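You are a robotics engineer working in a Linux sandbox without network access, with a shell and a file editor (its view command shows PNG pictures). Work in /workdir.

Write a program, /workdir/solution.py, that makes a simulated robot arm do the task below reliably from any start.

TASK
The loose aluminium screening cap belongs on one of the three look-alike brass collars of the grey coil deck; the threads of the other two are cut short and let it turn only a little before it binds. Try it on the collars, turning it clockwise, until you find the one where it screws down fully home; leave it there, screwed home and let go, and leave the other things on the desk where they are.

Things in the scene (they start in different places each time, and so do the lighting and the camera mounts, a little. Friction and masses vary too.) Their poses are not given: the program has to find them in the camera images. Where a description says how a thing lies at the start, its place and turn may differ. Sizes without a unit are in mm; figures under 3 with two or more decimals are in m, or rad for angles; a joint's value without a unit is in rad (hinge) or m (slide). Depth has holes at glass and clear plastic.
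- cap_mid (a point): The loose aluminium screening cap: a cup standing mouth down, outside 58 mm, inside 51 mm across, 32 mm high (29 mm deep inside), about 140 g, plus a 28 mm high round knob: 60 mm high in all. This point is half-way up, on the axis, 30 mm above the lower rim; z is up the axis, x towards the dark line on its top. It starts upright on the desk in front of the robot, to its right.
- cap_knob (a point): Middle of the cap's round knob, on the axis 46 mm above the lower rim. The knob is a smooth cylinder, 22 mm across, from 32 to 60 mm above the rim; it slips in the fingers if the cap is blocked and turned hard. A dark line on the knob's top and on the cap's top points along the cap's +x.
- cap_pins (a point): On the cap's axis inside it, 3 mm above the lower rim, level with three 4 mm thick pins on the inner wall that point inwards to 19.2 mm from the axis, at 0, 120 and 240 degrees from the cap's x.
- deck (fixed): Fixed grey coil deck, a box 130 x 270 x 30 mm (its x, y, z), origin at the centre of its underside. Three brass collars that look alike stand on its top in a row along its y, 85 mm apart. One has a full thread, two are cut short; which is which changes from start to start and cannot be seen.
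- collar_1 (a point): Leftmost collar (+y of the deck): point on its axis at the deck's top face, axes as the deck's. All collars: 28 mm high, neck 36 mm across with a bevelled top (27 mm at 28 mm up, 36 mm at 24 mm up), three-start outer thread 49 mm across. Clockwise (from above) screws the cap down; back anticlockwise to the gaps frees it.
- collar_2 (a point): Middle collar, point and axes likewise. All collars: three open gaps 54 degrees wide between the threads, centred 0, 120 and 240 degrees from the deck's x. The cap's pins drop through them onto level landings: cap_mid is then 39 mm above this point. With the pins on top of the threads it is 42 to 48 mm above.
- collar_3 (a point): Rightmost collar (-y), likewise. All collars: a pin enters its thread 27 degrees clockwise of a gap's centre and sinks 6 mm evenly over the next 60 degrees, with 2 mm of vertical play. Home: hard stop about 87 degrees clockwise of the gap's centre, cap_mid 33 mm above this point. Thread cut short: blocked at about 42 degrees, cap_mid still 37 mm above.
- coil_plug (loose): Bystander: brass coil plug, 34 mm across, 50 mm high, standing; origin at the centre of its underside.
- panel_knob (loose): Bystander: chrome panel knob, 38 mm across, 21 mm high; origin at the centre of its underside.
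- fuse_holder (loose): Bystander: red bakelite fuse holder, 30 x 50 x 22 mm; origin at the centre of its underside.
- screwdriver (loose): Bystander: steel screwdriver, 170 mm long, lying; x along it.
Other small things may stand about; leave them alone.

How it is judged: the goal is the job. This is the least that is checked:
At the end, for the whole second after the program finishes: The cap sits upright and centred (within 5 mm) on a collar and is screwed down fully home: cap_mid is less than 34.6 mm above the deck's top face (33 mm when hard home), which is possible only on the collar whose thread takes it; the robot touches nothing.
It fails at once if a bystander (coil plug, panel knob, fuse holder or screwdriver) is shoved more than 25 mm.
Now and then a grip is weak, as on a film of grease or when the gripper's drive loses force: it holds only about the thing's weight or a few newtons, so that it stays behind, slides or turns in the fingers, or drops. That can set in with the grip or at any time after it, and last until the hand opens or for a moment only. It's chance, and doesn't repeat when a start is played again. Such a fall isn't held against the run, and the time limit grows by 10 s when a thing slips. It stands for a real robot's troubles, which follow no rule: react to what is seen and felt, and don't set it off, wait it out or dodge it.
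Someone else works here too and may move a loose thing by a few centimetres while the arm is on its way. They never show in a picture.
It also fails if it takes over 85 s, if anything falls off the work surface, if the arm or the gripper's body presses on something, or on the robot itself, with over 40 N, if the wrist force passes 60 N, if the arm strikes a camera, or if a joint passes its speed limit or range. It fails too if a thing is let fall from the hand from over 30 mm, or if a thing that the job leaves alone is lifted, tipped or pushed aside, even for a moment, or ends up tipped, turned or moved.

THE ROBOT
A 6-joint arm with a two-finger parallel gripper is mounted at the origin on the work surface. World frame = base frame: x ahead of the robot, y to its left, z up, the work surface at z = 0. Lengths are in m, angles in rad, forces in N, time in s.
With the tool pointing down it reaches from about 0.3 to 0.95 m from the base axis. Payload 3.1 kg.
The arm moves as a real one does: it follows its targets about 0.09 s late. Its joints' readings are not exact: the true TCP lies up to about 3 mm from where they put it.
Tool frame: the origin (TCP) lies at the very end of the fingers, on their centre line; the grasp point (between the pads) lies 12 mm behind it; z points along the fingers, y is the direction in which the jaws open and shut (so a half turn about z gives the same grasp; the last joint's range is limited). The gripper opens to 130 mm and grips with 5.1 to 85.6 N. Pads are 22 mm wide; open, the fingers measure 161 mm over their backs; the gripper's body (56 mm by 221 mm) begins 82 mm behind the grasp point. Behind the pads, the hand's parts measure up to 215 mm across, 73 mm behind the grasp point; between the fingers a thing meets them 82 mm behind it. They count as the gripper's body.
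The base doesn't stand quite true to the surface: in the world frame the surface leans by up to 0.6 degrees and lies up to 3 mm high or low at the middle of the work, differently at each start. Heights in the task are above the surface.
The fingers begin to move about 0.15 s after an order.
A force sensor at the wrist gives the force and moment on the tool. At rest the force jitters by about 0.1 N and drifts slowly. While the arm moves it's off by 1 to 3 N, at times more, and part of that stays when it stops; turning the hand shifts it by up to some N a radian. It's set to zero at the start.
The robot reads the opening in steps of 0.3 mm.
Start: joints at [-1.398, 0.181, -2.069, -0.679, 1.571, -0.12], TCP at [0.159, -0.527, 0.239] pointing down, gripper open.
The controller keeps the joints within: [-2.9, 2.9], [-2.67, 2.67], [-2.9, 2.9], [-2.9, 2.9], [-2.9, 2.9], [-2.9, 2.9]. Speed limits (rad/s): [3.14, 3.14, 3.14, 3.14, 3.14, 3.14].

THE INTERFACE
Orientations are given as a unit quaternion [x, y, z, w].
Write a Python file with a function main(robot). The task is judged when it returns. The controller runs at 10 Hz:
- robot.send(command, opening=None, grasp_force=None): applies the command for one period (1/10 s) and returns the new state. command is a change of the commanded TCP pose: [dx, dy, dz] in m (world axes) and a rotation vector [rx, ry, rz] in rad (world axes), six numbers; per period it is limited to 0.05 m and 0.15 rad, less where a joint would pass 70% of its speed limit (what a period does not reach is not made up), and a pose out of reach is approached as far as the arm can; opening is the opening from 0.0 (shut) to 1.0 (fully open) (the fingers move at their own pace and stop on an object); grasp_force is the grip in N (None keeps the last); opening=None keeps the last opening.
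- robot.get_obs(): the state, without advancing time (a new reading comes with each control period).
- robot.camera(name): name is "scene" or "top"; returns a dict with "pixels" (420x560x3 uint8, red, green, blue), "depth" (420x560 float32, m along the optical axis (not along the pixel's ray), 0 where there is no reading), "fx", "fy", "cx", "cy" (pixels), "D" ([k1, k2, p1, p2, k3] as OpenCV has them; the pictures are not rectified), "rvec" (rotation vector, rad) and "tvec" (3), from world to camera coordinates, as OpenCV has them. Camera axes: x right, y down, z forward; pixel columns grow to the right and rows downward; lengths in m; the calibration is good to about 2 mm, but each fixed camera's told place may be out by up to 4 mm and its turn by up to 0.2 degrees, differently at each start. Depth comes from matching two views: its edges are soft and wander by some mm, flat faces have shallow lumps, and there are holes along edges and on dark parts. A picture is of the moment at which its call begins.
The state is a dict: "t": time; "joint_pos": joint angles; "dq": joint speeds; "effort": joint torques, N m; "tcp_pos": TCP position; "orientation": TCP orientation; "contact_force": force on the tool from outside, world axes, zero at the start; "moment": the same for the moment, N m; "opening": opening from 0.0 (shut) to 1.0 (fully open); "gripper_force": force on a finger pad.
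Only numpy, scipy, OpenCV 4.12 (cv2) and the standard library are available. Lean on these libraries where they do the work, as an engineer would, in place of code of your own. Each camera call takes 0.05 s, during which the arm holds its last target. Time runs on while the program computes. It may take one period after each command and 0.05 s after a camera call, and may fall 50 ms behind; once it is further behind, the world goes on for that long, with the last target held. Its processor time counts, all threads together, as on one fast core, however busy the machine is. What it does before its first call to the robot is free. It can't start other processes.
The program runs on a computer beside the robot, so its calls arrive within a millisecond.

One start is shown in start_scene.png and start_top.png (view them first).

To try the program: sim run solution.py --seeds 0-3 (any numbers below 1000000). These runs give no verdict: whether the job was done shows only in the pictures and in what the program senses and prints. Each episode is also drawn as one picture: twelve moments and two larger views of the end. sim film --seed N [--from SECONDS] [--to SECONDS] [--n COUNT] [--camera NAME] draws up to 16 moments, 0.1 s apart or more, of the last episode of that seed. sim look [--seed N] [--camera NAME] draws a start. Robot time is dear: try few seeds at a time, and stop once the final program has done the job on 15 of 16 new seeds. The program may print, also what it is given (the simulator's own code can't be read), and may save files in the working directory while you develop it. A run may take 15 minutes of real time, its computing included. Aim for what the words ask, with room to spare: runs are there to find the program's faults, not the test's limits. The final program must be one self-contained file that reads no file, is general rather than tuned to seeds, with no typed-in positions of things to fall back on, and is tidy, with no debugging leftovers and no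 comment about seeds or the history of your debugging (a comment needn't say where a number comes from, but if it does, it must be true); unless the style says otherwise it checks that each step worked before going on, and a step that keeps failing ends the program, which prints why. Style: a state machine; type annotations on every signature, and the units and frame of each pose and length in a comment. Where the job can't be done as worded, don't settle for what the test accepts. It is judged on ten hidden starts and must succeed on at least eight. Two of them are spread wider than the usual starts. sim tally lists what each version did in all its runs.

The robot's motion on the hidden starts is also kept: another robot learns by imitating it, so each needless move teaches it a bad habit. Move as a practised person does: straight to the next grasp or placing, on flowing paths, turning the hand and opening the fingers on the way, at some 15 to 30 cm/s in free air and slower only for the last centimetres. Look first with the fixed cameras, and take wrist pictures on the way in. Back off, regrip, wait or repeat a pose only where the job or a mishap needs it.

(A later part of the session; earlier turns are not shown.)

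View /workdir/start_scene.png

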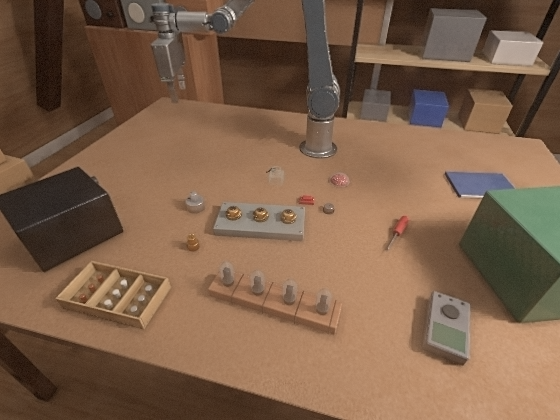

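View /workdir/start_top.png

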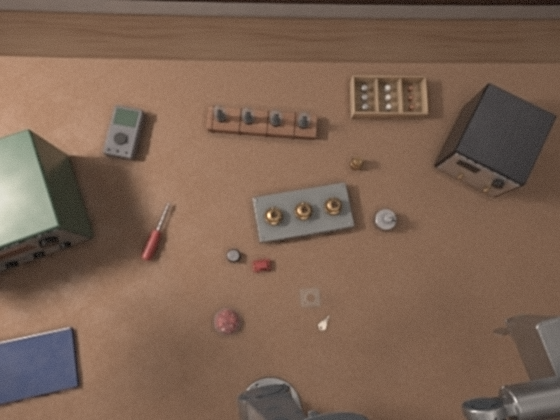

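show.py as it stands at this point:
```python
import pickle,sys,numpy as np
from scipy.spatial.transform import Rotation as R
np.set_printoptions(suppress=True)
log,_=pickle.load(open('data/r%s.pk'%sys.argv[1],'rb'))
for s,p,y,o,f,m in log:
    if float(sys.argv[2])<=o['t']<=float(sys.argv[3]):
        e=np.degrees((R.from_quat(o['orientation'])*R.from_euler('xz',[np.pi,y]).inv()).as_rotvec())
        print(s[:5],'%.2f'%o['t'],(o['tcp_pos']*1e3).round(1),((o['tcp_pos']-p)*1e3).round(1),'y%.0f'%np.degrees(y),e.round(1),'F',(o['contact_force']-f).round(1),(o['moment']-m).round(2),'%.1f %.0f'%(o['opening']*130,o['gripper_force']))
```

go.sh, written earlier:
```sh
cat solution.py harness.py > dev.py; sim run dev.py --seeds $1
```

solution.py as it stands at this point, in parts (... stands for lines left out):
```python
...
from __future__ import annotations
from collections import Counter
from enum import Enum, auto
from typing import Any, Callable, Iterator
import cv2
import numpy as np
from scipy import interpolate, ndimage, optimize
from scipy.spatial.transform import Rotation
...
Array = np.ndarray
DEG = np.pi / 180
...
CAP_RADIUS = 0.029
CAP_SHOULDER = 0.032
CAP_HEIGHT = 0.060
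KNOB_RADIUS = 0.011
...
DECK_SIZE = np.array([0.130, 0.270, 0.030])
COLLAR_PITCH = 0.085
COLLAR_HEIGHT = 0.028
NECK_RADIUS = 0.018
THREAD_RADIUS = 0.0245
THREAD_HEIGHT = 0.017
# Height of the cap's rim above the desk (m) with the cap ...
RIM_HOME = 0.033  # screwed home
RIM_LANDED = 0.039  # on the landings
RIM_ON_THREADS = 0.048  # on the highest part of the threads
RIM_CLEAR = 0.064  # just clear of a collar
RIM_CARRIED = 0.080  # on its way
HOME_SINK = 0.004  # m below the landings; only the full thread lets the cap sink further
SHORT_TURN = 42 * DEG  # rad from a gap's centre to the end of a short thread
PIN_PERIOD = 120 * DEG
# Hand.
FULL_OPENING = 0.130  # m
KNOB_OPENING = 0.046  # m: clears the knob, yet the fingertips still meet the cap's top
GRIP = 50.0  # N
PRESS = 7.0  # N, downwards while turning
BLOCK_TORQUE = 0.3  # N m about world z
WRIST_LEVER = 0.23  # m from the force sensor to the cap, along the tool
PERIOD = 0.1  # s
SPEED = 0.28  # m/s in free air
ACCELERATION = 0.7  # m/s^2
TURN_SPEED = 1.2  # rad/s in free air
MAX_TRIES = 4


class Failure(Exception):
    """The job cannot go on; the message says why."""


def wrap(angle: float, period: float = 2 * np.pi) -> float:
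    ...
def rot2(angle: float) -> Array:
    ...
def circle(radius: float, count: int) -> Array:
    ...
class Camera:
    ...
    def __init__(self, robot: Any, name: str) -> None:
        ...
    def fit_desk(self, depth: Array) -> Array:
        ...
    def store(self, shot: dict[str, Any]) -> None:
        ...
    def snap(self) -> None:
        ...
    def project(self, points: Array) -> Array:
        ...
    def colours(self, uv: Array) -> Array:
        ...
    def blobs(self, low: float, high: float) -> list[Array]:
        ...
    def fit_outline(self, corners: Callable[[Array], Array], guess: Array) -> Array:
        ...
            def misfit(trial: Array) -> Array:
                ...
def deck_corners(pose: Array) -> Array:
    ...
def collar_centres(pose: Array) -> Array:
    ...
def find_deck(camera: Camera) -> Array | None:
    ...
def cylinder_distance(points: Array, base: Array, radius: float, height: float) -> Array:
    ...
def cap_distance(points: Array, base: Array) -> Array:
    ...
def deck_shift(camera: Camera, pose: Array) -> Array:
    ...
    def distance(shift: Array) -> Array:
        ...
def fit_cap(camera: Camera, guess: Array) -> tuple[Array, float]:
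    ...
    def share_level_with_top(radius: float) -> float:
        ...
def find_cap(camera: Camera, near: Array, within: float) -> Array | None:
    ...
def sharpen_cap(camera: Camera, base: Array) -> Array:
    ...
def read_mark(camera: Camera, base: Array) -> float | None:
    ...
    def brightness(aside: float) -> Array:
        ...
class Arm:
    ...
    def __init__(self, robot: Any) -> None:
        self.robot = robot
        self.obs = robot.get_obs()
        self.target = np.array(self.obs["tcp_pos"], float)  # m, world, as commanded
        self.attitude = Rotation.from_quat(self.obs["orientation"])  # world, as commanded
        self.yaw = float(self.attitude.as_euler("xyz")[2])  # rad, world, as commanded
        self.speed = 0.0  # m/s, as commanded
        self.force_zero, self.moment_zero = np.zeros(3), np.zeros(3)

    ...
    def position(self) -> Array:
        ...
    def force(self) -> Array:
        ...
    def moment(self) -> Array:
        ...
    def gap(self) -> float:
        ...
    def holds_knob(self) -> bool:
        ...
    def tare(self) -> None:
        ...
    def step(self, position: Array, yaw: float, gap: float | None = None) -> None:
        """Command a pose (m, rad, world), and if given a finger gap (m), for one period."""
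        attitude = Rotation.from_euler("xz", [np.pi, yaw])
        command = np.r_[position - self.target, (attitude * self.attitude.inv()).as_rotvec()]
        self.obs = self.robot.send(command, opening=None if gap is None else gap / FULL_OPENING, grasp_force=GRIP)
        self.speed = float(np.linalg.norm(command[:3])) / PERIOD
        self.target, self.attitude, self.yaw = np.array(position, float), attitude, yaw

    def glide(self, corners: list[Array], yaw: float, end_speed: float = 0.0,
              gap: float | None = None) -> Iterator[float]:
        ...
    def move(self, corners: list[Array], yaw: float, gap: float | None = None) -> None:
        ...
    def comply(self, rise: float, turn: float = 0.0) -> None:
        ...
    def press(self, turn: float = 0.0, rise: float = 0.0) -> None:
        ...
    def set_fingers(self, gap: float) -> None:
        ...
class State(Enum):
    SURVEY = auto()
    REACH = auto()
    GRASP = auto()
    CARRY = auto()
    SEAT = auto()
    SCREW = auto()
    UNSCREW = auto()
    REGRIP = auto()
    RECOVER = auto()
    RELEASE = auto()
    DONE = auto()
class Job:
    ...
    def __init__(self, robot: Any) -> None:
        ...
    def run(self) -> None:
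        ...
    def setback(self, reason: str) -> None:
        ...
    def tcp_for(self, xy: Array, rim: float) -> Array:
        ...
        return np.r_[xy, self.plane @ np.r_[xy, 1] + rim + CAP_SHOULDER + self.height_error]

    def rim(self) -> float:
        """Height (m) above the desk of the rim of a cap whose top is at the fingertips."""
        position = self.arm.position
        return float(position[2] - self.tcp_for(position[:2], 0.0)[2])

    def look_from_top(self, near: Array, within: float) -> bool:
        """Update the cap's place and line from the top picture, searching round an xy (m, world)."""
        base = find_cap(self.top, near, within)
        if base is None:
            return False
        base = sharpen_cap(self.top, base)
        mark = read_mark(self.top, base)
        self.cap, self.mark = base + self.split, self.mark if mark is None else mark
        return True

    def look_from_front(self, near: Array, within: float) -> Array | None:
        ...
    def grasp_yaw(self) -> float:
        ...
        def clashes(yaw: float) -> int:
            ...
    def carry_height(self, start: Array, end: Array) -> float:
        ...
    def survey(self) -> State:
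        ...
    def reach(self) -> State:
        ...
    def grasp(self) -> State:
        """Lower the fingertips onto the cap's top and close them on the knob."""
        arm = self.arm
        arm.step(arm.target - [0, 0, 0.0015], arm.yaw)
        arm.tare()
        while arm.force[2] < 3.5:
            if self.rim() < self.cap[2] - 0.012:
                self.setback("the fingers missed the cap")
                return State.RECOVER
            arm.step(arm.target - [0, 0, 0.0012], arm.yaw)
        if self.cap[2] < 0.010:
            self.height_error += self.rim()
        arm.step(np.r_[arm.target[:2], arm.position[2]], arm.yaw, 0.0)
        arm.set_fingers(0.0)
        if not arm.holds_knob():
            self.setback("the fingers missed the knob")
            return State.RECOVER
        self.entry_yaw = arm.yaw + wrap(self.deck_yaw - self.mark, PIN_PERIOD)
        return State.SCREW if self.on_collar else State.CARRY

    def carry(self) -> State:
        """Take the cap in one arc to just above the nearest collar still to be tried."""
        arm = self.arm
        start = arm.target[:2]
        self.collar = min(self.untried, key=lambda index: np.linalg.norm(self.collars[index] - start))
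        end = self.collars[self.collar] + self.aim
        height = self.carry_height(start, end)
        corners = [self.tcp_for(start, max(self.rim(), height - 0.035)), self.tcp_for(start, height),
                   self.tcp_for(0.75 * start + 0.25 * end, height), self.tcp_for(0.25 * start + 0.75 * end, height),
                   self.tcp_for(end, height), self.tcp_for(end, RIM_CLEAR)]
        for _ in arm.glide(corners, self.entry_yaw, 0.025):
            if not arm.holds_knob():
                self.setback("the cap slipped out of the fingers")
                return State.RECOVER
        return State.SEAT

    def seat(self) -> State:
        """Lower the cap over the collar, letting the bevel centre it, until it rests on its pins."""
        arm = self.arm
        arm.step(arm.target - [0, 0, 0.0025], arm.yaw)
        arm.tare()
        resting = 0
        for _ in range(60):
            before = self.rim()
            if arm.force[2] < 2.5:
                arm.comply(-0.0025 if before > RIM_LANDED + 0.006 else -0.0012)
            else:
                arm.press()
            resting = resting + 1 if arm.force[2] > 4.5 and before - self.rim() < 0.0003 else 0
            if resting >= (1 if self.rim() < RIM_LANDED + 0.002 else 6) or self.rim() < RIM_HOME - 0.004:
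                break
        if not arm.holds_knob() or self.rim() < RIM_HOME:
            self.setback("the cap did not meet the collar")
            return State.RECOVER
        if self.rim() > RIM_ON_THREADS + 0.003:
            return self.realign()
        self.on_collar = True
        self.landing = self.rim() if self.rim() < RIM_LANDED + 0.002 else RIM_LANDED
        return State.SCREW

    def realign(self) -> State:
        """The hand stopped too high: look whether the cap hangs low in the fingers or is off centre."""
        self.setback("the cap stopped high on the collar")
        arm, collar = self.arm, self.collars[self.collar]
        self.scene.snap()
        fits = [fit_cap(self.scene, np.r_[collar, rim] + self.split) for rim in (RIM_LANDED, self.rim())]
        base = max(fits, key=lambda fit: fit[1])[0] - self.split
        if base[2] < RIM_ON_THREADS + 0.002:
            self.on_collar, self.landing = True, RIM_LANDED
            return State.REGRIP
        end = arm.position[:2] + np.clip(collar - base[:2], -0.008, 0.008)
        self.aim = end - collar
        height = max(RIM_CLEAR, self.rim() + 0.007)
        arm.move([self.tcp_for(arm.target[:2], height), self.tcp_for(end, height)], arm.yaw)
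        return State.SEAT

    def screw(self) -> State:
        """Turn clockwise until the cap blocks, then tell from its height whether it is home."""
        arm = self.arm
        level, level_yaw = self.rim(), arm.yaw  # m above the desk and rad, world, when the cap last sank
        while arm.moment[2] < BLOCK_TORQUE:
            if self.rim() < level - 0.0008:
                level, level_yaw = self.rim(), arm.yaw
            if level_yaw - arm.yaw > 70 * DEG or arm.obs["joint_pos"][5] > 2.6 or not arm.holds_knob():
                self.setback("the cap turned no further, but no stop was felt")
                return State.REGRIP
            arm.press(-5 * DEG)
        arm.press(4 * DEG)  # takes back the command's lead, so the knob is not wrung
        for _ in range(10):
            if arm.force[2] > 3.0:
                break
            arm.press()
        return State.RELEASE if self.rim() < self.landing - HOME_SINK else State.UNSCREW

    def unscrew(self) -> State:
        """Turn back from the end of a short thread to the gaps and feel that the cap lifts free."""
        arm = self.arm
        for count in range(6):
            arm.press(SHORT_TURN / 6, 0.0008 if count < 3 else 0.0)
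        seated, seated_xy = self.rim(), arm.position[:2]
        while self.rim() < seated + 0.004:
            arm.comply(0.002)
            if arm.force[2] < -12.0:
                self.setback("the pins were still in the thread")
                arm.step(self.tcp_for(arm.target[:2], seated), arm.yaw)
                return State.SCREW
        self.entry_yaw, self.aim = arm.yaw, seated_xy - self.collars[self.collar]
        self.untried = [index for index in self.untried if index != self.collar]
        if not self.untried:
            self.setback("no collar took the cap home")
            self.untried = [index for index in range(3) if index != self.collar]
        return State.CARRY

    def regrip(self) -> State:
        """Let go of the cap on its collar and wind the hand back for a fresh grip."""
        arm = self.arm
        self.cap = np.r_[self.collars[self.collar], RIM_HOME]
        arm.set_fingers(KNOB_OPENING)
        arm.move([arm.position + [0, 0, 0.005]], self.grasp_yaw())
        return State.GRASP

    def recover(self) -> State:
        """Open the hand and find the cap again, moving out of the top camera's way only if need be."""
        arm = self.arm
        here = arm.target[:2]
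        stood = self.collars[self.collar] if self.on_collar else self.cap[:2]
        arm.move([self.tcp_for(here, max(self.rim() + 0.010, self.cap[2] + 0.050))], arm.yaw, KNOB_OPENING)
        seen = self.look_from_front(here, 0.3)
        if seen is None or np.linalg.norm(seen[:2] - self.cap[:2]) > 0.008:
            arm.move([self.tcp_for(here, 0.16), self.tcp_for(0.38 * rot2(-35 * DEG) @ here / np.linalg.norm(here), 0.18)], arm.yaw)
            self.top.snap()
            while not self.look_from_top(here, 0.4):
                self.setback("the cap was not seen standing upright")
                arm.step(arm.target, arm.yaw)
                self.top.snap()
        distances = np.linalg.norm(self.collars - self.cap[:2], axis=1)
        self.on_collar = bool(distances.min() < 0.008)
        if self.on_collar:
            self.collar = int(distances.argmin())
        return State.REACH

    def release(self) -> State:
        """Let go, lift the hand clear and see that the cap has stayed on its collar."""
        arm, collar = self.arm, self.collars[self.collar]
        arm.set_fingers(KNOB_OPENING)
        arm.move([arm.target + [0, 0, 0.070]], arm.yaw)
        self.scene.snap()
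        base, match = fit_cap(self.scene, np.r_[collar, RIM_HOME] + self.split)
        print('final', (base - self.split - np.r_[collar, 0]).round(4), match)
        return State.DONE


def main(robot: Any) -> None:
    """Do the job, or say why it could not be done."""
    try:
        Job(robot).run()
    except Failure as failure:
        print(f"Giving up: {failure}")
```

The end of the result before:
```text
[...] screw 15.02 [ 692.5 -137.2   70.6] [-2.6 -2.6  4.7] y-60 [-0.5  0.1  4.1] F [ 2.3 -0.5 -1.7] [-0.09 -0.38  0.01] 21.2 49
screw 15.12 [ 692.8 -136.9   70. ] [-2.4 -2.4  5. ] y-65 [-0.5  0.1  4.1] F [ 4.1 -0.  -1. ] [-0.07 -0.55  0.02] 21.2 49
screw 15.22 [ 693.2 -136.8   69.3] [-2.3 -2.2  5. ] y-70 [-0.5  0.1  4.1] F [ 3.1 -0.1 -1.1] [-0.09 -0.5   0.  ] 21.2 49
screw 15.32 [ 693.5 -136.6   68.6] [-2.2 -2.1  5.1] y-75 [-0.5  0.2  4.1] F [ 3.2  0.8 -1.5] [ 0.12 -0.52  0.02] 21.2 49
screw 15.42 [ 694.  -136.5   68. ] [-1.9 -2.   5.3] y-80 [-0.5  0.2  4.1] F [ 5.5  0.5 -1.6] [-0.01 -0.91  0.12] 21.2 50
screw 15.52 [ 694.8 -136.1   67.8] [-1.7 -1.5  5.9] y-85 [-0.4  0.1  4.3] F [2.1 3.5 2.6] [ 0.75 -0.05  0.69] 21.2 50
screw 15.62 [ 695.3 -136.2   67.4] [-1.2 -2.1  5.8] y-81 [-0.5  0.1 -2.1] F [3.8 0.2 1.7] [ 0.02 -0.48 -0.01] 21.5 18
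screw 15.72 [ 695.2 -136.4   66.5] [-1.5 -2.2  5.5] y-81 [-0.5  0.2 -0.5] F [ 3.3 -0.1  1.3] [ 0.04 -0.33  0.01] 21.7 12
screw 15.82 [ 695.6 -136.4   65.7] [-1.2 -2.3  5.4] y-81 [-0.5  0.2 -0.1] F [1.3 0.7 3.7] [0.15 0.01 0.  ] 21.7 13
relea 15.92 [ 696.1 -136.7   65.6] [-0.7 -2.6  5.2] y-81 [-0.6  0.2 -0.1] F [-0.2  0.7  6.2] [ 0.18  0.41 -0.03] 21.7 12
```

```bash
cd /workdir; cat > ed.py <<'E'
class Ed:
    def __init__(s): s.s=open('solution.py').read()
    def rep(s,a,b):
        assert s.s.count(a)==1,(s.s.count(a),a); s.s=s.s.replace(a,b)
    def span(s,a,b,n):
        i=s.s.index(a); j=s.s.index(b,i); s.s=s.s[:i]+n+s.s[j:]
    def save(s): open('solution.py','w').write(s.s)
E
python - <<'E'
from ed import Ed
e=Ed()
e.rep("GRIP = 50.0  # N\n","TURNING_GRIP = 50.0  # N\nCARRYING_GRIP = 22.0  # N: light enough for a snagged cap to pull out before the wrist is overloaded\n")
e.rep("# Hand.\n","# Hand.\nSTART_TCP = np.array([0.159, -0.527, 0.239])  # m, world: the controller's first target, which the arm may sag below\n")
e.span('        self.target = np.array(self.obs["tcp_pos"]','        self.speed = 0.0','''        self.target = START_TCP.copy()  # m, world, as commanded
        self.yaw = float(Rotation.from_quat(self.obs["orientation"]).as_euler("xyz")[2])  # rad, world, as commanded
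        self.attitude = Rotation.from_euler("xz", [np.pi, self.yaw])  # world, as commanded
        self.grip = CARRYING_GRIP  # N, as commanded
''')
e.rep("self.obs = self.robot.send(command, opening=None if gap is None else gap / FULL_OPENING, grasp_force=GRIP)","opening = None if gap is None else gap / FULL_OPENING\n        self.obs = self.robot.send(command, opening=opening, grasp_force=self.grip)")
e.rep("        arm.step(np.r_[arm.target[:2], arm.position[2]], arm.yaw, 0.0)","        arm.grip = TURNING_GRIP if self.on_collar else CARRYING_GRIP\n        arm.step(np.r_[arm.target[:2], arm.position[2]], arm.yaw, 0.0)")
e.rep("RIM_CARRIED = 0.080","RIM_CARRIED = 0.086")
e.rep("height - 0.035","height - 0.025")
e.rep("        start = arm.target[:2]\n","        arm.grip, self.on_collar = CARRYING_GRIP, False\n        start = arm.target[:2]\n")
e.rep("        arm.step(arm.target - [0, 0, 0.0025], arm.yaw)\n","        arm.grip = TURNING_GRIP\n        arm.step(arm.target - [0, 0, 0.0025], arm.yaw)\n")
e.span("    def screw(","        self.entry_yaw, self.aim = arm.yaw",'''    def screw(self) -> State:
        """Turn clockwise until the cap blocks, then tell from how far it sank whether it is home."""
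        arm = self.arm
        track = [(arm.yaw, self.rim())]  # hand yaw (rad, world) and rim height (m above the desk)

        def sunk_over(turn: float) -> float:
            """How far (m) the cap sank over the last part (rad) of the turn."""
            return next(rim for yaw, rim in track if yaw - arm.yaw <= turn) - self.rim()

        while arm.moment[2] < BLOCK_TORQUE:
            idling = track[0][0] - arm.yaw > 75 * DEG and sunk_over(75 * DEG) < 0.0008
            if idling or arm.obs["joint_pos"][5] > 2.6 or self.rim() < RIM_HOME - 0.006 or not arm.holds_knob():
                self.setback("the hand turned on without meeting a stop")
                return State.REGRIP
            if self.rim() > self.landing + 0.002 and arm.force[2] < 1.5:
                arm.comply(-0.0012, -1 * DEG)  # pins coming off the top of the threads need time to find a gap
            else:
                arm.press(-5 * DEG)
            track.append((arm.yaw, self.rim()))
        arm.press(4 * DEG)  # takes back the command's lead, so the knob is not wrung
        for _ in range(10):
            if arm.force[2] > 3.0:
                break
            arm.press()
        home = self.rim() < self.landing - HOME_SINK or sunk_over(48 * DEG) > 0.003
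        return State.RELEASE if home else State.UNSCREW

    def unscrew(self) -> State:
        """Turn back from the end of a short thread to the gaps and feel that the cap lifts free."""
        arm = self.arm
        for count in range(6):
            arm.press(SHORT_TURN / 6, 0.0008 if count < 3 else 0.0)
        seated, seated_xy = self.rim(), arm.position[:2]
        while self.rim() < seated + 0.005:
            arm.comply(0.002)
            if arm.force[2] < -8.0:
                self.setback("the pins were still in the thread")
                arm.step(self.tcp_for(arm.target[:2], seated), arm.yaw)
                return State.REGRIP
''')
e.rep("        self.on_collar = True\n        self.landing =","        self.put_on_collar(self.collar)\n        self.landing =")
e.rep("            self.on_collar, self.landing = True, RIM_LANDED\n","            self.put_on_collar(self.collar)\n")
e.rep("        self.cap = np.r_[self.collars[self.collar], RIM_HOME]\n","")
e.rep("    def look_from_top(",'''    def put_on_collar(self, index: int) -> None:
        """Note that the cap now rests on that collar."""
        self.on_collar, self.collar, self.landing = True, index, RIM_LANDED
        self.cap = np.r_[self.collars[index], RIM_LANDED]

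    def look_from_top(''')
e.span("    def recover(","def main(",'''    def recover(self) -> State:
        """Open the hand and find the cap again, moving out of the cameras' way only if need be."""
        arm = self.arm
        here = arm.target[:2]
        arm.move([self.tcp_for(here, max(self.rim() + 0.010, self.cap[2] + 0.050))], arm.yaw, KNOB_OPENING)
        arm.set_fingers(KNOB_OPENING)
        seen = self.look_from_front(here, 0.3)
        if seen is None:
            aside = 0.38 * rot2(-35 * DEG) @ here / np.linalg.norm(here)  # m, world xy: back and to the right
            arm.move([self.tcp_for(here, 0.16), self.tcp_for(aside, 0.18)], arm.yaw)
            self.top.snap()
            while not self.look_from_top(here, 0.4):
                self.setback("the cap was not seen standing upright")
                arm.step(arm.target, arm.yaw)
                self.top.snap()
            seen = self.cap
        distances = np.linalg.norm(self.collars - seen[:2], axis=1)
        self.on_collar, self.cap = False, seen
        if distances.min() < 0.008:
            self.put_on_collar(int(distances.argmin()))
            self.cap[2] = seen[2]
        return State.REACH

    def release(self) -> State:
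        """Let go, lift the hand clear and see that the cap is on its collar at the height of home."""
        arm, collar = self.arm, self.collars[self.collar]
        arm.set_fingers(KNOB_OPENING)
        arm.move([arm.target + [0, 0, 0.070]], arm.yaw)
        self.scene.snap()
        base, match = fit_cap(self.scene, np.r_[collar, RIM_HOME] + self.split)
        base -= self.split
        if match < MIN_MATCH or np.linalg.norm(base[:2] - collar) > 0.008 or base[2] > RIM_HOME + 0.003:
            self.setback("the cap was not seen at home")
            return State.RECOVER
        print(f"The cap is home on collar_{3 - self.collar}, its middle seen {base[2] * 1000:.1f} mm above the deck.")
        return State.DONE


''')
e.rep("None, 0.4\n","None, MIN_MATCH\n")
e.rep("MAX_TRIES = 4","MIN_MATCH = 0.3  # least match of a patch of depth with the cap's shape\nMAX_TRIES = 4")
e.save()
E
cat > t4.py <<'E'
import pickle,sys
import solution as s
from solution import *
class R:
    def camera(s,n): return s.c
f=s.fit_cap; M=[]
def g(c,q):
    r=f(c,q); M.append(round(r[1],2)); return r
s.fit_cap=g
for tag in sys.argv[1:]:
    _,P=pickle.load(open(f'data/r{tag}.pk','rb')); r=R(); C={}; print(tag)
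    for n,st,o,c in P:
        r.c=c; M.clear()
        if n in C: C[n].snap()
        else: C[n]=Camera(r,n)
        b=find_cap(C[n],np.zeros(2),.95); m=None
        if b is not None:
            if n=='top': b=sharpen_cap(C[n],b)
            m=read_mark(C[n],b); b=(b*1e3).round(1)
        print('  ',n,st,o and round(o['t'],1),b,m and round(m/DEG),sorted(M)[::-1][:2])
E
python t4.py 27745 40744 03948 32907; sh go.sh 3-8
```

```text
27745
   top  None [ 410.4 -335.1    0.8] 198 [0.92, 0.09]
   scene  None [ 412.7 -335.    -1.1] 213 [0.49, 0.09]
   scene reach 1.6 [ 412.7 -335.    -2.2] 213 [0.51, 0.09]
   scene reach 2.0 [ 411.8 -334.9   -1.6] 216 [0.44, 0.08]
   scene release 14.8 [ 567.8 -108.7   32.9] 141 [0.52, 0.08]
40744
   top  None [ 379.1 -248.6   -0.6] 270 [0.86, 0.05]
   scene  None [ 380.6 -253.8    0.7] None [0.57, 0.1]
   scene reach 1.6 [ 381.1 -255.2   -0.8] 270 [0.52, 0.11]
   scene reach 2.0 [ 382.1 -254.2   -1. ] 267 [0.58, 0.09]
   scene release 53.1 [509.  242.3  33.1] 48 [0.56, 0.07]
03948
   top  None [ 608.5 -234.5    0.7] 309 [0.69, 0.11]
   scene  None [ 602.3 -235.1    0.8] 318 [0.69, 0.09]
   scene reach 2.2 [ 6.191e+02 -2.421e+02  5.000e-01] 312 [0.61, 0.09]
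   top reach 2.2 None None [0.12, 0.06]
   scene reach 2.4 [ 6.201e+02 -2.424e+02  1.000e-01] 309 [0.61, 0.08]
   scene reach 2.8 [ 6.196e+02 -2.426e+02  3.000e-01] 312 [0.65, 0.09]
   scene release 15.3 [532.2  28.8  31.8] 261 [0.67, 0.07]
32907
   top  None [ 422.6 -242.7   -1.1] 174 [0.86, 0.0]
   scene  None [ 423.1 -238.7   -0.7] 186 [0.56, 0.07]
   scene reach 1.7 [ 412.6 -217.1   -1.3] 186 [0.52, 0.08]
   top reach 1.7 None None [0.02, 0.0]
   scene reach 1.9 [ 412.2 -218.3   -2.4] 183 [0.51, 0.07]
   scene reach 2.3 [ 413.  -216.9   -1.1] 186 [0.55, 0.07]
   scene seat 8.0 None None [0.08, 0.07]
   scene release 16.8 [ 697.2 -141.7   32.8] 36 [0.71, 0.09]
seed 3: ran (11.52 s, 0.07 s of it while the program computed)
  peaks (forces smoothed over 0.04 s; joint_speed as a share of its limit): {'wrist_N': 11.03, 'joint_speed': 0.42}; upsets: ['cap was moved 25 mm at 1.1 s']
  printed:
      0.1 survey   rim 207.0 yaw -73 (+0) gf 0 cap [ 423.5 -242.    -1.1] mark 174 split [0.8 0.7 0. ] deck [ 0.693 -0.059] 2
    1.8 s: the cap has been moved
      3.9 grasp    rim 0.1 yaw -0 (+0) gf 28 herr -1.0 gap 21.5 e [-0.6 -1.5  0.1]
      7.3 seat     rim 39.7 yaw -52 (+0) gf 52 c0 off [0.6 1.3] Fz -1..9
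      9.2 screw    rim 33.9 yaw -138 (-86) gf 54 c0 off [-0.5  2.3] Fz 1..8
    The cap is home on collar_3, its middle seen 32.4 mm above the deck.
     10.2 release  rim 100.0 yaw -138 (+0) gf 0 
    tag 32907
seed 4: ran (20.12 s, 0.07 s of it while the program computed)
  peaks (forces smoothed over 0.04 s; joint_speed as a share of its limit): {'wrist_N': 12.56, 'joint_speed': 0.39}
  printed:
      0.1 survey   rim 196.8 yaw -73 (+0) gf 0 cap [ 429.1 -235.2   -0.3] mark 81 split [-1.5 -0.7  0. ] deck [0.608 0.14 ] -12
      3.6 grasp    rim 0.1 yaw -0 (+0) gf 26 herr 1.7 gap 21.5 e [1.6 0.8 0.1]
      7.0 seat     rim 39.5 yaw 27 (+0) gf 51 c0 off [0.6 0.4] Fz -1..6
      8.0 screw    rim 38.2 yaw -14 (-41) gf 55 c0 off [-0.2  2.1] Fz 2..7
      9.0 unscrew  rim 45.2 yaw 28 (+42) gf 50 c0 off [-1.4 -0. ] Fz -1..15
     11.4 seat     rim 39.6 yaw 28 (+0) gf 51 c1 off [0.6 0.7] Fz -0..7
     12.5 screw    rim 38.6 yaw -18 (-46) gf 52 c1 off [-0.9  2.7] Fz 0..10
     13.5 unscrew  rim 45.5 yaw 24 (+42) gf 51 c1 off [-2.1  0.1] Fz 0..13
     15.9 seat     rim 39.7 yaw 24 (+0) gf 52 c2 off [-0.   0.6] Fz 0..7
     17.8 screw    rim 34.2 yaw -62 (-86) gf 52 c2 off [0.7 4.8] Fz 1..11
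    The cap is home on collar_1, its middle seen 32.3 mm above the deck.
     18.8 release  rim 100.1 yaw -62 (+0) gf 0 
    tag 18403
seed 5: ran (16.72 s, 0.07 s of it while the program computed)
  peaks (forces smoothed over 0.04 s; joint_speed as a share of its limit): {'wrist_N': 12.54, 'joint_speed': 0.39}
  printed:
      0.1 survey   rim 208.9 yaw -73 (+0) gf 0 cap [ 571.3 -323.3   -1.7] mark 39 split [ 0.3 -1.3  0. ] deck [0.616 0.162] -6
      3.7 grasp    rim -0.0 yaw 9 (+0) gf 22 herr 1.2 gap 21.5 e [-0.1 -1.2 -0.1]
      7.8 seat     rim 39.0 yaw -36 (+0) gf 51 c0 off [-1.3  3.1] Fz -1..7
      8.9 screw    rim 38.6 yaw -82 (-46) gf 52 c0 off [-1.5  5. ] Fz -0..10
      9.9 unscrew  rim 45.1 yaw -40 (+42) gf 50 c0 off [-2.5  5.1] Fz 0..12
     12.4 seat     rim 39.1 yaw -40 (+0) gf 50 c1 off [-1.5  4.4] Fz -0..7
     14.4 screw    rim 33.4 yaw -131 (-91) gf 50 c1 off [1.  5.4] Fz -1..8
    The cap is home on collar_2, its middle seen 34.2 mm above the deck.
     15.4 release  rim 99.3 yaw -131 (+0) gf 0 
    tag 28679
seed 6: ran (19.82 s, 0.07 s of it while the program computed)
  peaks (forces smoothed over 0.04 s; joint_speed as a share of its limit): {'wrist_N': 15.19, 'joint_speed': 0.39}
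  printed:
      0.1 survey   rim 200.1 yaw -73 (+0) gf 0 cap [ 503.3 -203.5   -0.7] mark 75 split [ 1.9 -1.5  0. ] deck [0.607 0.017] -3
      4.0 grasp    rim 0.1 yaw 1 (+0) gf 26 herr -1.6 gap 21.5 e [0.6 0.2 0.1]
      7.1 seat     rim 48.3 yaw 43 (+0) gf 53 c0 off [0.5 1.9] Fz -1..12
      8.7 screw    rim 37.4 yaw -4 (-47) gf 53 c0 off [1.7 2.9] Fz 0..10
    9.7 s: the cap was not seen at home
      9.7 release  rim 104.4 yaw -4 (+0) gf 0 
     10.0 recover  rim 113.6 yaw -4 (+0) gf 0 
     12.1 grasp    rim 37.5 yaw -6 (+0) gf 53 herr -1.6 gap 21.2 e [1.4 2.2 0.2]
     12.3 screw    rim 37.5 yaw -7 (-1) gf 13 c0 off [1.4 2.7] Fz 8..12
     13.3 unscrew  rim 44.2 yaw 35 (+42) gf 50 c0 off [-1.4  2.5] Fz -2..8
     15.8 seat     rim 38.9 yaw 35 (+0) gf 51 c1 off [1.5 3.2] Fz -2..10
     17.5 screw    rim 33.2 yaw -41 (-76) gf 51 c1 off [0.7 2.9] Fz 0..11
    The cap is home on collar_2, its middle seen 34.1 mm above the deck.
     18.5 release  rim 97.8 yaw -41 (+0) gf 0 
    tag 39985
seed 7: ran (10.92 s, 0.07 s of it while the program computed)
  peaks (forces smoothed over 0.04 s; joint_speed as a share of its limit): {'wrist_N': 11.85, 'joint_speed': 0.29}
  printed:
      0.1 survey   rim 209.4 yaw -73 (+0) gf 0 cap [ 527.1 -368.4   -0.8] mark 231 split [-0.3  0.1  0. ] deck [ 0.586 -0.016] -8
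      3.5 grasp    rim 0.0 yaw 11 (+0) gf 22 herr 2.1 gap 21.5 e [-0.3 -1.3 -0. ]
      6.8 seat     rim 38.6 yaw 12 (+0) gf 51 c0 off [0.4 0.5] Fz -1..10
      8.6 screw    rim 33.0 yaw -69 (-81) gf 51 c0 off [1.2 4.1] Fz 0..13
    The cap is home on collar_3, its middle seen 32.6 mm above the deck.
      9.6 release  rim 99.3 yaw -69 (+0) gf 0 
    tag 17352
seed 8: ran (25.82 s, 0.07 s of it while the program computed)
  peaks (forces smoothed over 0.04 s; joint_speed as a share of its limit): {'wrist_N': 18.13, 'joint_speed': 0.4}; upsets: ['cap was moved 16 mm at 1.7 s']
  printed:
      0.1 survey   rim 200.2 yaw -73 (+0) gf 0 cap [ 518.  -249.1    0. ] mark 141 split [3.  0.2 0. ] deck [ 0.648 -0.022] 8
    2.0 s: the cap has been moved
      4.1 grasp    rim 0.1 yaw 4 (+0) gf 23 herr 0.5 gap 21.5 e [1.3 1.5 0.1]
      7.2 seat     rim 48.7 yaw -8 (+0) gf 51 c0 off [-0.1  1. ] Fz -2..15
    10.8 s: the hand turned on without meeting a stop
     10.8 screw    rim 38.6 yaw -168 (-160) gf 52 c0 off [-1.2  2.8] Fz 0..15
     13.6 regrip   rim 47.8 yaw 0 (+169) gf 14 
    14.4 s: the fingers missed the knob
     14.4 grasp    rim 48.3 yaw 0 (+0) gf 50 herr 0.5 gap 17.7 e [3.1 2.3 0.9]
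     15.0 recover  rim 87.4 yaw 0 (+0) gf 0 
     16.6 grasp    rim 39.1 yaw 0 (+0) gf 52 herr 0.5 gap 21.2 e [1.6 3.1 0.4]
     18.0 screw    rim 38.1 yaw -61 (-61) gf 55 c0 off [0.1 3.3] Fz -1..12
     19.1 unscrew  rim 45.5 yaw -19 (+42) gf 51 c0 off [-1.2  3.3] Fz -2..15
     21.6 seat     rim 39.3 yaw -19 (+0) gf 52 c1 off [0.7 3.4] Fz -1..9
     23.5 screw    rim 33.7 yaw -105 (-86) gf 53 c1 off [-0.2  3.5] Fz 0..8
    The cap is home on collar_2, its middle seen 31.7 mm above the deck.
     24.5 release  rim 98.4 yaw -105 (+0) gf 0 
    tag 29677
seed 3 drawn, picture: /workdir/pics/film_17_3.png
seed 4 drawn, picture: /workdir/pics/film_17_4.png
seed 5 drawn, picture: /workdir/pics/film_17_5.png
seed 6 drawn, picture: /workdir/pics/film_17_6.png
seed 7 drawn, picture: /workdir/pics/film_17_7.png
seed 8 drawn, picture: /workdir/pics/film_17_8.png
6 run
```

```bash
cd /workdir; python t4.py 39985 29677; python show.py 39985 3.3 4.3; python show.py 39985 6.7 8.8; python show.py 39985 11.7 12.6;echo; python show.py 29677 3.4 4.4;  python show.py 29677 6.8 11.4; python show.py 29677 13.0 14.5
```

```bash
cd /workdir; sim film --seed 8 --from 3.5 --to 4.6 --n 6
```

```text
39985
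   top  None [ 501.4 -202.    -0.7] 75 [0.85, 0.05]
   scene  None [ 503.3 -203.6   -0.8] 75 [0.58, 0.09]
   scene reach 2.0 [ 5.033e+02 -2.051e+02 -4.000e-01] 75 [0.54, 0.09]
   scene reach 2.4 [ 5.040e+02 -2.043e+02  2.000e-01] 75 [0.65, 0.11]
   scene release 9.7 [603.8 -68.9  38.9] 66 [0.67, 0.08]
   scene recover 10.0 [603.9 -67.7  38.6] 66 [0.62, 0.08]
   scene reach 10.2 [604.3 -68.4  37.9] 69 [0.69, 0.08]
   scene reach 10.4 [604.8 -68.7  39.2] 69 [0.68, 0.07]
   scene release 18.5 [608.8  15.5  34.1] 27 [0.69, 0.09]
29677
   top  None [ 515.  -249.3    0. ] 141 [0.87, 0.05]
   scene  None [ 5.203e+02 -2.465e+02 -2.000e-01] 147 [0.61, 0.07]
   scene reach 2.0 [ 529.5 -235.3   -0.8] 144 [0.57, 0.08]
   top reach 2.0 None None [0.03, 0.0]
   scene reach 2.2 [ 5.297e+02 -2.343e+02  3.000e-01] 144 [0.57, 0.08]
   scene reach 2.6 [ 529.9 -234.7   -0.8] 147 [0.61, 0.08]
   scene recover 15.0 [ 663.3 -103.1   37.7] 21 [0.59, 0.09]
   scene reach 15.1 [ 663.9 -104.1   38.2] 24 [0.69, 0.07]
   scene release 24.5 [651.5 -21.2  31.7] 279 [0.68, 0.07]
grasp 3.38 [ 503.3 -203.3   37.1] [-0.   0.2  0.7] y1 [ 0.  -0.   0.1] F [ 0.2 -0.1  0.6] [-0.01 -0.03 -0.01] 46.1 0
grasp 3.48 [ 503.3 -203.2   35.7] [-0.1  0.4  0.6] y1 [ 0.  -0.   0.1] F [0.2 0.  1. ] [-0.01 -0.01 -0.01] 46.1 0
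grasp 3.58 [ 503.5 -203.1   34.8] [0.2 0.5 0.8] y1 [ 0.  -0.1  0.1] F [-1.7  0.5  6.2] [0.28 0.43 0.05] 46.1 3
grasp 3.67 [ 504.  -203.1   34.8] [ 0.6  0.4 -0. ] y1 [-0.  -0.2  0.1] F [-1.9  0.6  7.9] [0.36 0.5  0.04] 46.1 4
grasp 3.77 [ 504.3 -202.5   34.8] [1. 1. 0.] y1 [ 0.  -0.2  0.1] F [0.5 1.5 7.8] [ 0.54 -0.01 -0.01] 39.4 4
grasp 3.88 [ 504.  -203.2   34.8] [0.6 0.3 0. ] y1 [-0.1 -0.1  0.2] F [-1.9  0.5  8.1] [0.32 0.54 0.04] 21.5 26
grasp 3.98 [ 504.  -203.3   34.9] [0.6 0.2 0.1] y1 [-0.3 -0.1  0.1] F [ 0.8 -0.3  6.9] [-0.03 -0.09 -0.03] 21.5 26
carry 4.08 [ 503.6 -203.1   35. ] [ 0.3  0.4 -3.1] y1 [-0.2 -0.   0. ] F [ 0.8 -0.4  0.6] [-0.06 -0.14 -0.01] 21.5 24
carry 4.17 [ 501.3 -202.6   37.9] [-2.   0.9 -9.9] y1 [-0.   0.3 -0.1] F [ 0.2  0.6 -2.4] [-0.01 -0.01 -0.  ] 21.5 24
carry 4.28 [ 500.9 -201.4   48.8] [ -2.4   2.2 -15.2] y2 [ 0.2  0.3 -0.7] F [ 0.3  0.9 -2.1] [ 0.03  0.   -0.01] 21.5 24
seat 6.78 [602.4 -66.3  82.5] [ 2.2 -0.7  0.6] y43 [-0.1 -0.4  0. ] F [-0.2  0.4 11. ] [0.31 0.12 0.  ] 21.2 54
seat 6.88 [602.4 -66.3  82.6] [ 2.2 -0.8  0.4] y43 [-0.1 -0.4 -0. ] F [-0.   0.1 10.1] [ 0.25  0.07 -0.  ] 21.2 53
seat 6.97 [602.4 -66.3  82.6] [ 2.2 -0.8  0.3] y43 [-0.1 -0.4 -0.1] F [-0.3  0.2  9.1] [ 0.22  0.04 -0.  ] 21.2 53
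seat 7.08 [602.4 -66.2  82.7] [ 2.2 -0.8  0.3] y43 [-0.1 -0.4 -0.1] F [-0.2  0.   8.1] [0.18 0.03 0.  ] 21.2 53
screw 7.17 [602.2 -66.2  82.7] [ 2.  -0.8  0.2] y38 [-0.1 -0.3  3.4] F [-1.6  0.1  9.7] [0.26 0.4  0.06] 21.2 53
screw 7.28 [601.9 -65.8  82.4] [ 1.9 -0.5 -0.3] y33 [-0.1 -0.3  3.9] F [1.8 2.2 2.7] [ 0.63 -0.28  0.03] 20.9 52
screw 7.38 [601.6 -65.4  82.2] [ 1.5 -0.4 -0.2] y28 [-0.1 -0.3  4.1] F [3.8 2.1 0.4] [ 0.31 -0.87  0.06] 20.9 52
screw 7.47 [601.7 -65.3  82.2] [ 1.1 -0.5  1. ] y27 [-0.1 -0.3  1.5] F [4.5 0.8 0.3] [ 0.02 -0.99  0.05] 20.9 52
screw 7.58 [601.7 -65.1  81.4] [ 0.5 -0.3  1.4] y26 [-0.1 -0.2  1. ] F [5.5 0.8 1.4] [ 0.03 -1.3   0.06] 20.9 52
screw 7.67 [601.8 -64.9  80. ] [-0.1 -0.1  1.2] y25 [-0.  -0.2  0.9] F [6.7 1.3 0.9] [ 0.03 -1.5   0.06] 20.9 52
screw 7.78 [601.9 -64.8  78.4] [-0.9  0.1  0.8] y24 [-0.  -0.1  0.9] F [5.9 1.3 1.2] [ 0.02 -1.35  0.08] 20.9 52
screw 7.88 [602.2 -64.6  76.8] [-1.4  0.2  0.4] y23 [-0.  -0.   0.9] F [4.4 1.9 1.1] [ 0.11 -1.04  0.06] 20.9 52
screw 7.97 [602.5 -64.5  75.1] [-1.7  0.4 -0.1] y22 [0.  0.1 0.9] F [2.9 1.6 0.5] [ 0.11 -0.71  0.07] 20.9 51
screw 8.07 [602.8 -64.5  73.9] [-1.8  0.4 -0.6] y17 [0.  0.1 3.5] F [1.6 1.1 0.9] [ 0.05 -0.35  0.09] 20.9 51
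screw 8.18 [603.3 -64.5  73.4] [-1.4  0.3 -0.5] y12 [0.  0.1 3.9] F [0.2 1.9 5.5] [0.14 0.14 0.11] 20.9 52
screw 8.28 [603.5 -64.6  73.1] [-1.2  0.3 -0.6] y7 [-0.   0.1  4. ] F [0.9 2.4 4.1] [ 0.11 -0.02  0.08] 20.9 52
screw 8.38 [603.4 -64.6  72.7] [-1.3  0.3 -0.9] y2 [0.  0.1 3.8] F [1.5 2.  2.1] [ 0.03 -0.29  0.1 ] 20.9 51
screw 8.47 [603.4 -64.8  72.3] [-1.4  0.  -1. ] y-3 [-0.   0.1  4. ] F [3.  2.8 0.6] [-0.04 -0.56  0.21] 20.9 52
screw 8.57 [603.7 -65.2  72.2] [-1.3 -0.3 -0.4] y-8 [-0.2  0.1  4.2] F [1.7 3.3 3.7] [ 0.04 -0.13  0.85] 20.9 52
screw 8.68 [603.6 -65.3  71.8] [-1.4 -0.4 -0.6] y-4 [-0.2  0.1 -1.8] F [-0.6  3.3  6.3] [0.22 0.49 0.81] 20.9 53
relea 8.78 [603.8 -65.2  71.8] [-1.3 -0.4 -0.6] y-4 [-0.2  0.1 -0.3] F [-1.2  3.3  8.1] [0.23 0.55 0.35] 20.9 53
grasp 11.78 [602.7 -68.   71.6] [ 0.7  0.2 -0.1] y-6 [-0.  -0.2  0.1] F [-5.1  0.8 12.3] [0.29 1.22 0.08] 45.9 6
grasp 11.88 [602.8 -69.   71.8] [ 0.8 -0.8  0.1] y-6 [-0.2 -0.2 -0.2] F [-0.6 -3.3 11.6] [-0.83  0.26  0.  ] 39.7 5
grasp 11.97 [603.4 -65.7  71.9] [1.4 2.4 0.3] y-6 [ 0.1 -0.3  0.1] F [-0.1  4.3 12.4] [-0.02  0.15 -0.01] 21.2 52
grasp 12.07 [603.4 -66.   71.9] [1.4 2.2 0.2] y-6 [ 0.2 -0.3 -0. ] F [-1.5  0.6 13.8] [ 0.1   0.42 -0.  ] 21.2 53
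screw 12.18 [603.3 -65.7  71.8] [ 1.5  2.5 -0.2] y-11 [ 0.3 -0.3  3.5] F [-2.3  1.7 12.3] [0.34 0.63 0.34] 21.2 53
screw 12.28 [603.3 -65.5  71.9] [ 1.9  2.5 -0.5] y-7 [ 0.3 -0.3 -2.2] F [0.1 0.6 8. ] [0.08 0.13 0.  ] 21.7 13
unscr 12.38 [603.2 -65.4  72.1] [ 1.7  2.7 -1.2] y0 [ 0.3 -0.3 -5.2] F [0.7 1.4 4.8] [ 0.21 -0.   -0.01] 21.7 10
unscr 12.47 [602.6 -65.3  72.1] [ 1.2  2.7 -1.8] y7 [ 0.3 -0.2 -5.6] F [0.  0.7 2.4] [ 0.12  0.02 -0.02] 21.7 10
unscr 12.57 [602.2 -65.3  72.3] [ 0.8  2.7 -2.2] y14 [ 0.3 -0.1 -5.7] F [-0.6 -0.4  2.2] [ 0.01  0.07 -0.1 ] 20.9 50

grasp 3.48 [ 526.6 -235.3   34.7] [0.1 0.2 0.7] y4 [ 0.  -0.1  0.1] F [-0.1 -0.5  0.5] [-0.02  0.    0.01] 46.1 0
grasp 3.58 [ 526.5 -235.1   33.4] [-0.   0.3  0.6] y4 [ 0.  -0.   0.1] F [ 0.  -0.5  0.6] [-0.    0.02  0.02] 46.1 0
grasp 3.67 [ 526.8 -235.1   32.6] [0.2 0.4 1. ] y4 [ 0.  -0.1  0.1] F [-2.4  0.6  7.3] [0.38 0.63 0.07] 46.1 3
grasp 3.77 [ 527.2 -235.2   32.5] [ 0.6  0.3 -0. ] y4 [-0.  -0.2  0.1] F [-2.8  0.9  9.4] [0.53 0.75 0.08] 46.1 4
grasp 3.88 [ 527.6 -234.5   32.6] [1.1 1.  0.1] y4 [-0.  -0.2  0.2] F [-0.   1.   8.7] [ 0.59  0.19 -0.01] 39.7 4
grasp 3.98 [ 527.9 -233.9   32.6] [1.4 1.6 0.1] y4 [-0.  -0.2  0.3] F [0.8 0.6 6.5] [ 0.14 -0.09  0.04] 21.5 23
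grasp 4.08 [ 527.9 -234.    32.6] [1.3 1.5 0.1] y4 [-0.1 -0.2  0.3] F [ 0.8 -1.2  7.1] [-0.1  -0.11  0.  ] 21.5 23
carry 4.17 [ 527.5 -233.8   32.7] [ 0.9  1.6 -3.4] y4 [-0.  -0.1  0.2] F [ 1.  -0.4  0.3] [ 0.01 -0.15  0.02] 21.5 22
carry 4.28 [ 525.1 -233.7   36. ] [ -1.4   1.8 -10.5] y4 [0.2 0.2 0.2] F [ 0.3 -0.2 -2.7] [-0.03 -0.01  0.01] 21.5 22
carry 4.38 [ 523.7 -234.    47.5] [ -2.8   1.5 -16.2] y4 [0.1 0.4 0.4] F [-0.6  0.2 -2.6] [-0.    0.02  0.01] 21.5 22
seat 6.88 [ 660.2 -104.8   80.4] [ 2.4 -0.6  0.6] y-8 [-0.1 -0.4  0.1] F [ 0.5 -0.7 11.1] [ 0.23 -0.04 -0.02] 21.2 52
seat 6.97 [ 660.  -104.8   80.6] [ 2.3 -0.7  0.4] y-8 [-0.1 -0.4  0.1] F [ 1.7 -0.3  9.5] [ 0.16 -0.28 -0.04] 21.2 51
seat 7.08 [ 660.  -104.8   80.6] [ 2.1 -0.7  0.3] y-8 [-0.1 -0.4  0.1] F [ 1.8 -0.2  8.9] [ 0.16 -0.3  -0.03] 21.2 51
seat 7.17 [ 660.  -104.8   80.7] [ 2.1 -0.7  0.3] y-8 [-0.1 -0.4  0.1] F [ 1.6 -0.3  8.6] [ 0.15 -0.28 -0.03] 21.2 51
screw 7.28 [ 659.9 -104.8   80.6] [ 1.8 -0.7  0.1] y-13 [-0.1 -0.4  3.7] F [-0.3 -0.3  8.6] [0.23 0.2  0.07] 21.2 52
screw 7.38 [ 659.8 -104.8   80.5] [ 1.8 -0.8 -0.1] y-18 [-0.1 -0.3  4.2] F [-2.5 -0.2  8.4] [0.27 0.54 0.07] 21.2 52
screw 7.47 [ 659.5 -104.3   80.2] [ 1.7 -0.4 -0.5] y-23 [-0.  -0.3  4.2] F [0.6 1.3 4.5] [ 0.51 -0.39 -0.01] 21.2 50
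screw 7.58 [ 659.3 -103.7   79.9] [ 1.4 -0.  -0.6] y-28 [-0.1 -0.2  4.4] F [1.9 0.2 1.2] [ 0.11 -0.74  0.01] 20.9 51
screw 7.67 [ 659.3 -103.6   79.9] [1.  0.1 0.6] y-29 [-0.  -0.2  1.7] F [ 1.1 -0.   1.1] [ 0.09 -0.63  0.01] 20.9 51
screw 7.78 [ 659.3 -103.3   79.5] [0.7 0.4 1.4] y-30 [-0.  -0.2  1.2] F [0.9 1.  4.1] [ 0.3  -0.63  0.04] 20.9 52
screw 7.88 [ 659.7 -103.    79.3] [0.7 0.6 1.3] y-35 [-0.  -0.3  3.8] F [1.5 1.4 8.1] [ 0.44 -0.88  0.25] 20.9 53
screw 7.97 [ 660.2 -103.4   79.8] [0.8 0.  1.8] y-40 [-0.1 -0.4  4.2] F [-1.9 -0.7 15.1] [0.   0.06 0.22] 20.9 54
screw 8.07 [ 660.1 -103.9   79.9] [ 0.7 -0.5  1.4] y-45 [-0.3 -0.3  4.2] F [-4.8 -0.3 15.4] [0.21 0.73 0.08] 20.9 56
screw 8.18 [ 660.  -103.6   79.6] [ 1.  -0.2  0.6] y-50 [-0.2 -0.3  4.2] F [-3.1 -1.2  8.5] [ 0.02 -0.01  0.03] 20.9 53
screw 8.28 [ 659.6 -103.4   79.1] [ 0.5 -0.1  0.1] y-55 [-0.1 -0.2  4.2] F [-3.2 -0.3  5.7] [0.07 0.01 0.02] 20.9 53
screw 8.38 [ 659.3 -103.4   78.8] [ 0.2 -0.1 -0.2] y-60 [-0.1 -0.2  4.1] F [-2.9 -0.7  1.5] [-0.03 -0.22  0.05] 20.9 51
screw 8.47 [ 659.1 -103.4   78.5] [ 0.  -0.1  0.2] y-65 [-0.1 -0.1  4.1] F [-3.3 -0.1  0.3] [-0.03 -0.11  0.04] 20.9 51
screw 8.57 [ 659.1 -103.4   77.9] [-0.  -0.1  0.7] y-66 [-0.  -0.1  1.3] F [-4.3 -0.7  3.7] [ 0.04 -0.09  0.03] 20.9 52
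screw 8.68 [ 659.1 -103.5   77.4] [ 0.  -0.1  0.5] y-71 [-0.  -0.1  3.4] F [-4.1  0.2  4.8] [ 0.07 -0.04  0.06] 20.9 52
screw 8.78 [ 659.1 -103.4   77. ] [-0.  -0.1  0.2] y-76 [-0.  -0.   3.8] F [-5.   0.7  3.3] [ 0.09 -0.07  0.06] 20.9 52
screw 8.88 [ 659.  -103.3   76.7] [-0.1  0.1  0. ] y-81 [-0.  -0.   4.1] F [-3.3  0.7  1.1] [ 0.   -0.38  0.06] 20.9 51
screw 8.97 [ 659.2 -103.    76.2] [-0.   0.3  0.7] y-82 [-0.  -0.   1.4] F [-4.3  0.6  3. ] [ 0.04 -0.17  0.05] 20.9 52
screw 9.07 [ 659.5 -103.2   75.8] [0.3 0.2 0.6] y-87 [-0.1 -0.1  3.7] F [-5.7  0.3  5.3] [0.01 0.05 0.07] 20.9 52
screw 9.18 [ 659.4 -103.5   75.5] [ 0.1 -0.2  0.4] y-92 [-0.1 -0.1  4.1] F [-6.   0.5  3.6] [0.02 0.03 0.08] 20.9 52
screw 9.28 [ 659.2 -103.3   74.9] [-0.1  0.1  0.1] y-97 [-0.1 -0.   4.2] F [-6.4  2.   2.6] [0.02 0.02 0.09] 20.9 52
screw 9.38 [ 659.2 -103.1   74.6] [-0.1  0.3 -0. ] y-102 [-0.  -0.   4.2] F [-5.7  1.9  3.2] [-0.02 -0.1   0.1 ] 20.9 51
screw 9.47 [ 659.1 -103.6   74.4] [-0.2 -0.3  0.1] y-107 [-0.1  0.   4.2] F [-6.8  2.5  1.9] [ 0.   -0.01  0.12] 20.9 52
screw 9.57 [ 658.7 -103.2   73.5] [-0.6  0.2 -0.3] y-112 [-0.   0.1  4.1] F [-6.7  2.9  0.9] [ 0.01 -0.01  0.11] 20.9 51
screw 9.68 [ 658.6 -103.1   72.6] [-0.7  0.2  0. ] y-113 [-0.   0.1  1.3] F [-7.   2.4  0.9] [ 0.01 -0.02  0.11] 20.9 51
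screw 9.78 [ 658.8 -103.1   71.8] [-0.5  0.3 -0.1] y-118 [-0.   0.1  3.8] F [-6.2  2.7  1.1] [-0.04 -0.15  0.11] 20.9 51
screw 9.88 [ 659.  -103.2   71.3] [-0.2  0.2  0.1] y-123 [-0.   0.   4.2] F [-6.4  3.4  2.6] [-0.05 -0.11  0.14] 20.9 51
screw 9.97 [ 659.3 -103.6   71.3] [ 0.  -0.3  0.3] y-128 [-0.1 -0.   4.2] F [-7.   3.3  3.7] [-0.03 -0.06  0.15] 20.9 52
screw 10.07 [ 659.5 -103.5   71.3] [ 0.2 -0.2  0.4] y-133 [-0.1 -0.1  4.2] F [-7.5  4.2  4.5] [-0.02 -0.01  0.18] 20.9 52
screw 10.18 [ 659.6 -103.4   71.2] [ 0.3 -0.1  0.6] y-138 [-0.1 -0.1  4.2] F [-7.9  5.   5.6] [0.04 0.15 0.19] 20.9 52
screw 10.28 [ 659.8 -103.2   71.3] [0.5 0.1 0.7] y-143 [-0.1 -0.1  4.2] F [-6.5  5.9  5.8] [ 0.   -0.01  0.19] 20.9 52
screw 10.38 [ 659.8 -103.2   71.2] [0.5 0.2 0.7] y-148 [-0.1 -0.1  4.3] F [-8.1  6.6  6.4] [0.18 0.42 0.2 ] 20.9 52
screw 10.47 [ 659.6 -103.1   71.1] [0.5 0.2 0.7] y-153 [-0.1 -0.1  4.3] F [-8.9  7.1  7.8] [0.2  0.6  0.24] 20.9 53
screw 10.57 [ 659.6 -103.1   71.1] [0.8 0.2 0.6] y-158 [-0.1 -0.1  4.3] F [-8.8  7.1  8.8] [0.24 0.57 0.22] 20.9 53
screw 10.68 [ 659.3 -103.1   70.9] [0.8 0.1 0.3] y-163 [-0.1 -0.1  4.2] F [-7.3  7.6  7.5] [0.13 0.28 0.18] 20.9 53
screw 10.78 [ 658.9 -102.9   70.5] [ 0.5  0.3 -0.1] y-168 [-0.  -0.1  4.2] F [-5.6  7.6  3.7] [0.1  0.02 0.17] 20.9 52
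regri 10.88 [ 658.6 -102.8   70.3] [ 0.1  0.4 -0.4] y-168 [-0.  -0.   0.9] F [-4.7  8.4  2.3] [ 0.25 -0.22  0.18] 20.9 51
regri 10.97 [ 658.3 -103.1   70.1] [-0.1  0.1 -0.5] y-168 [-0.1  0.   0.3] F [-6.1  7.1  2.4] [-0.01 -0.03  0.17] 27.6 0
regri 11.07 [ 657.8 -104.8   70. ] [-0.6 -1.6 -0.6] y-168 [-0.3  0.1  0.1] F [-5.8  6.9  2.1] [-0.02 -0.05  0.18] 43.5 0
regri 11.18 [ 657.8 -105.6   70.1] [-0.6 -2.2 -1.1] y-162 [-0.2  0.  -4.2] F [-5.6  6.8  2.5] [-0.03 -0.14  0.14] 45.6 0
regri 11.28 [ 658.  -104.8   70.1] [-0.4 -1.3 -1.3] y-156 [-0.2  0.  -5.4] F [-4.9  7.4  4.2] [-0.05 -0.21  0.1 ] 45.9 1
regri 11.38 [ 658.3 -105.    70.6] [-0.  -1.4 -1.1] y-149 [-0.1 -0.1 -5.7] F [-4.1  4.5  8.8] [-0.12 -0.54 -0.01] 45.9 4
regri 13.07 [ 659.7 -107.8   74.8] [ 1.7 -3.4  1. ] y-33 [-0.4 -0.4 -5.8] F [ 4.6 -7.5 11.5] [-1.34 -1.54 -0.32] 45.9 9
regri 13.18 [ 660.3 -108.5   75.7] [ 2.4 -4.1  1.8] y-26 [-0.5 -0.5 -5.9] F [ 7.4 -8.8 10.3] [-1.59 -1.99 -0.38] 45.9 9
regri 13.28 [ 661.2 -109.3   76.6] [ 3.3 -4.8  2.6] y-19 [-0.6 -0.7 -5.9] F [ 9.5 -9.5 11. ] [-1.85 -2.36 -0.45] 45.9 10
regri 13.38 [ 662.2 -109.9   77.8] [ 4.3 -5.3  3.5] y-12 [-0.6 -0.9 -5.9] F [ 11.2 -10.   10.9] [-1.99 -2.87 -0.49] 45.9 11
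regri 13.47 [ 663.3 -110.2   78.8] [ 5.4 -5.6  4.3] y-6 [-0.6 -1.  -5.9] F [12.8 -9.6 10.5] [-1.82 -3.04 -0.49] 45.9 12
regri 13.57 [ 664.2 -110.3   79.7] [ 6.4 -5.5  4.7] y0 [-0.6 -1.1 -5.3] F [14.  -7.6 10.2] [-1.53 -3.24 -0.51] 45.9 14
grasp 13.68 [ 664.6 -110.1   80.2] [ 6.8 -5.2  6.6] y0 [-0.6 -1.2 -1.4] F [13.8 -5.3 10.5] [-1.08 -3.07 -0.46] 45.9 13
grasp 13.78 [ 664.6 -110.    80.2] [ 6.8 -5.2  7.9] y0 [-0.6 -1.2 -0.7] F [-0.5 -0.3  1. ] [ 0.    0.07 -0.01] 45.9 13
grasp 13.88 [ 665.1 -109.9   79.8] [ 7.3 -5.   8.7] y0 [-0.6 -1.3 -0.6] F [-1.1  1.1  2.7] [0.29 0.31 0.01] 45.9 13
grasp 13.97 [ 665.7 -109.5   79.3] [ 7.8 -4.7  9.4] y0 [-0.5 -1.4 -0.5] F [-1.9  1.5  4.4] [0.46 0.61 0.07] 45.9 11
grasp 14.07 [ 664.8 -109.4   79.5] [ 6.9 -4.6  0.2] y0 [-0.5 -1.3 -0.5] F [0.  1.  0.2] [0.28 0.03 0.06] 45.9 11
grasp 14.18 [ 660.9 -105.7   80.1] [ 3.1 -0.8  0.8] y0 [ 0.  -0.6 -0.4] F [-7.1  7.3 -2.9] [1.62 1.87 0.34] 39.4 3
grasp 14.28 [ 660.9 -102.6   80.2] [3.1 2.3 0.9] y0 [ 0.2 -0.5 -0.2] F [-7.7  9.3 -2.5] [1.8  2.06 0.36] 18.0 50
grasp 14.38 [ 660.9 -102.5   80.2] [3.1 2.3 0.9] y0 [ 0.2 -0.5 -0.2] F [-8.5  8.9 -1.6] [1.94 2.1  0.37] 17.7 50
recov 14.47 [ 660.3 -102.3   80.5] [ 2.5  2.5 -2.1] y0 [ 0.3 -0.4 -0.2] F [-5.5  9.1 -7.1] [1.87 1.4  0.37] 17.7 50
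```

```text
picture: /workdir/pics/part_0_8.png
```

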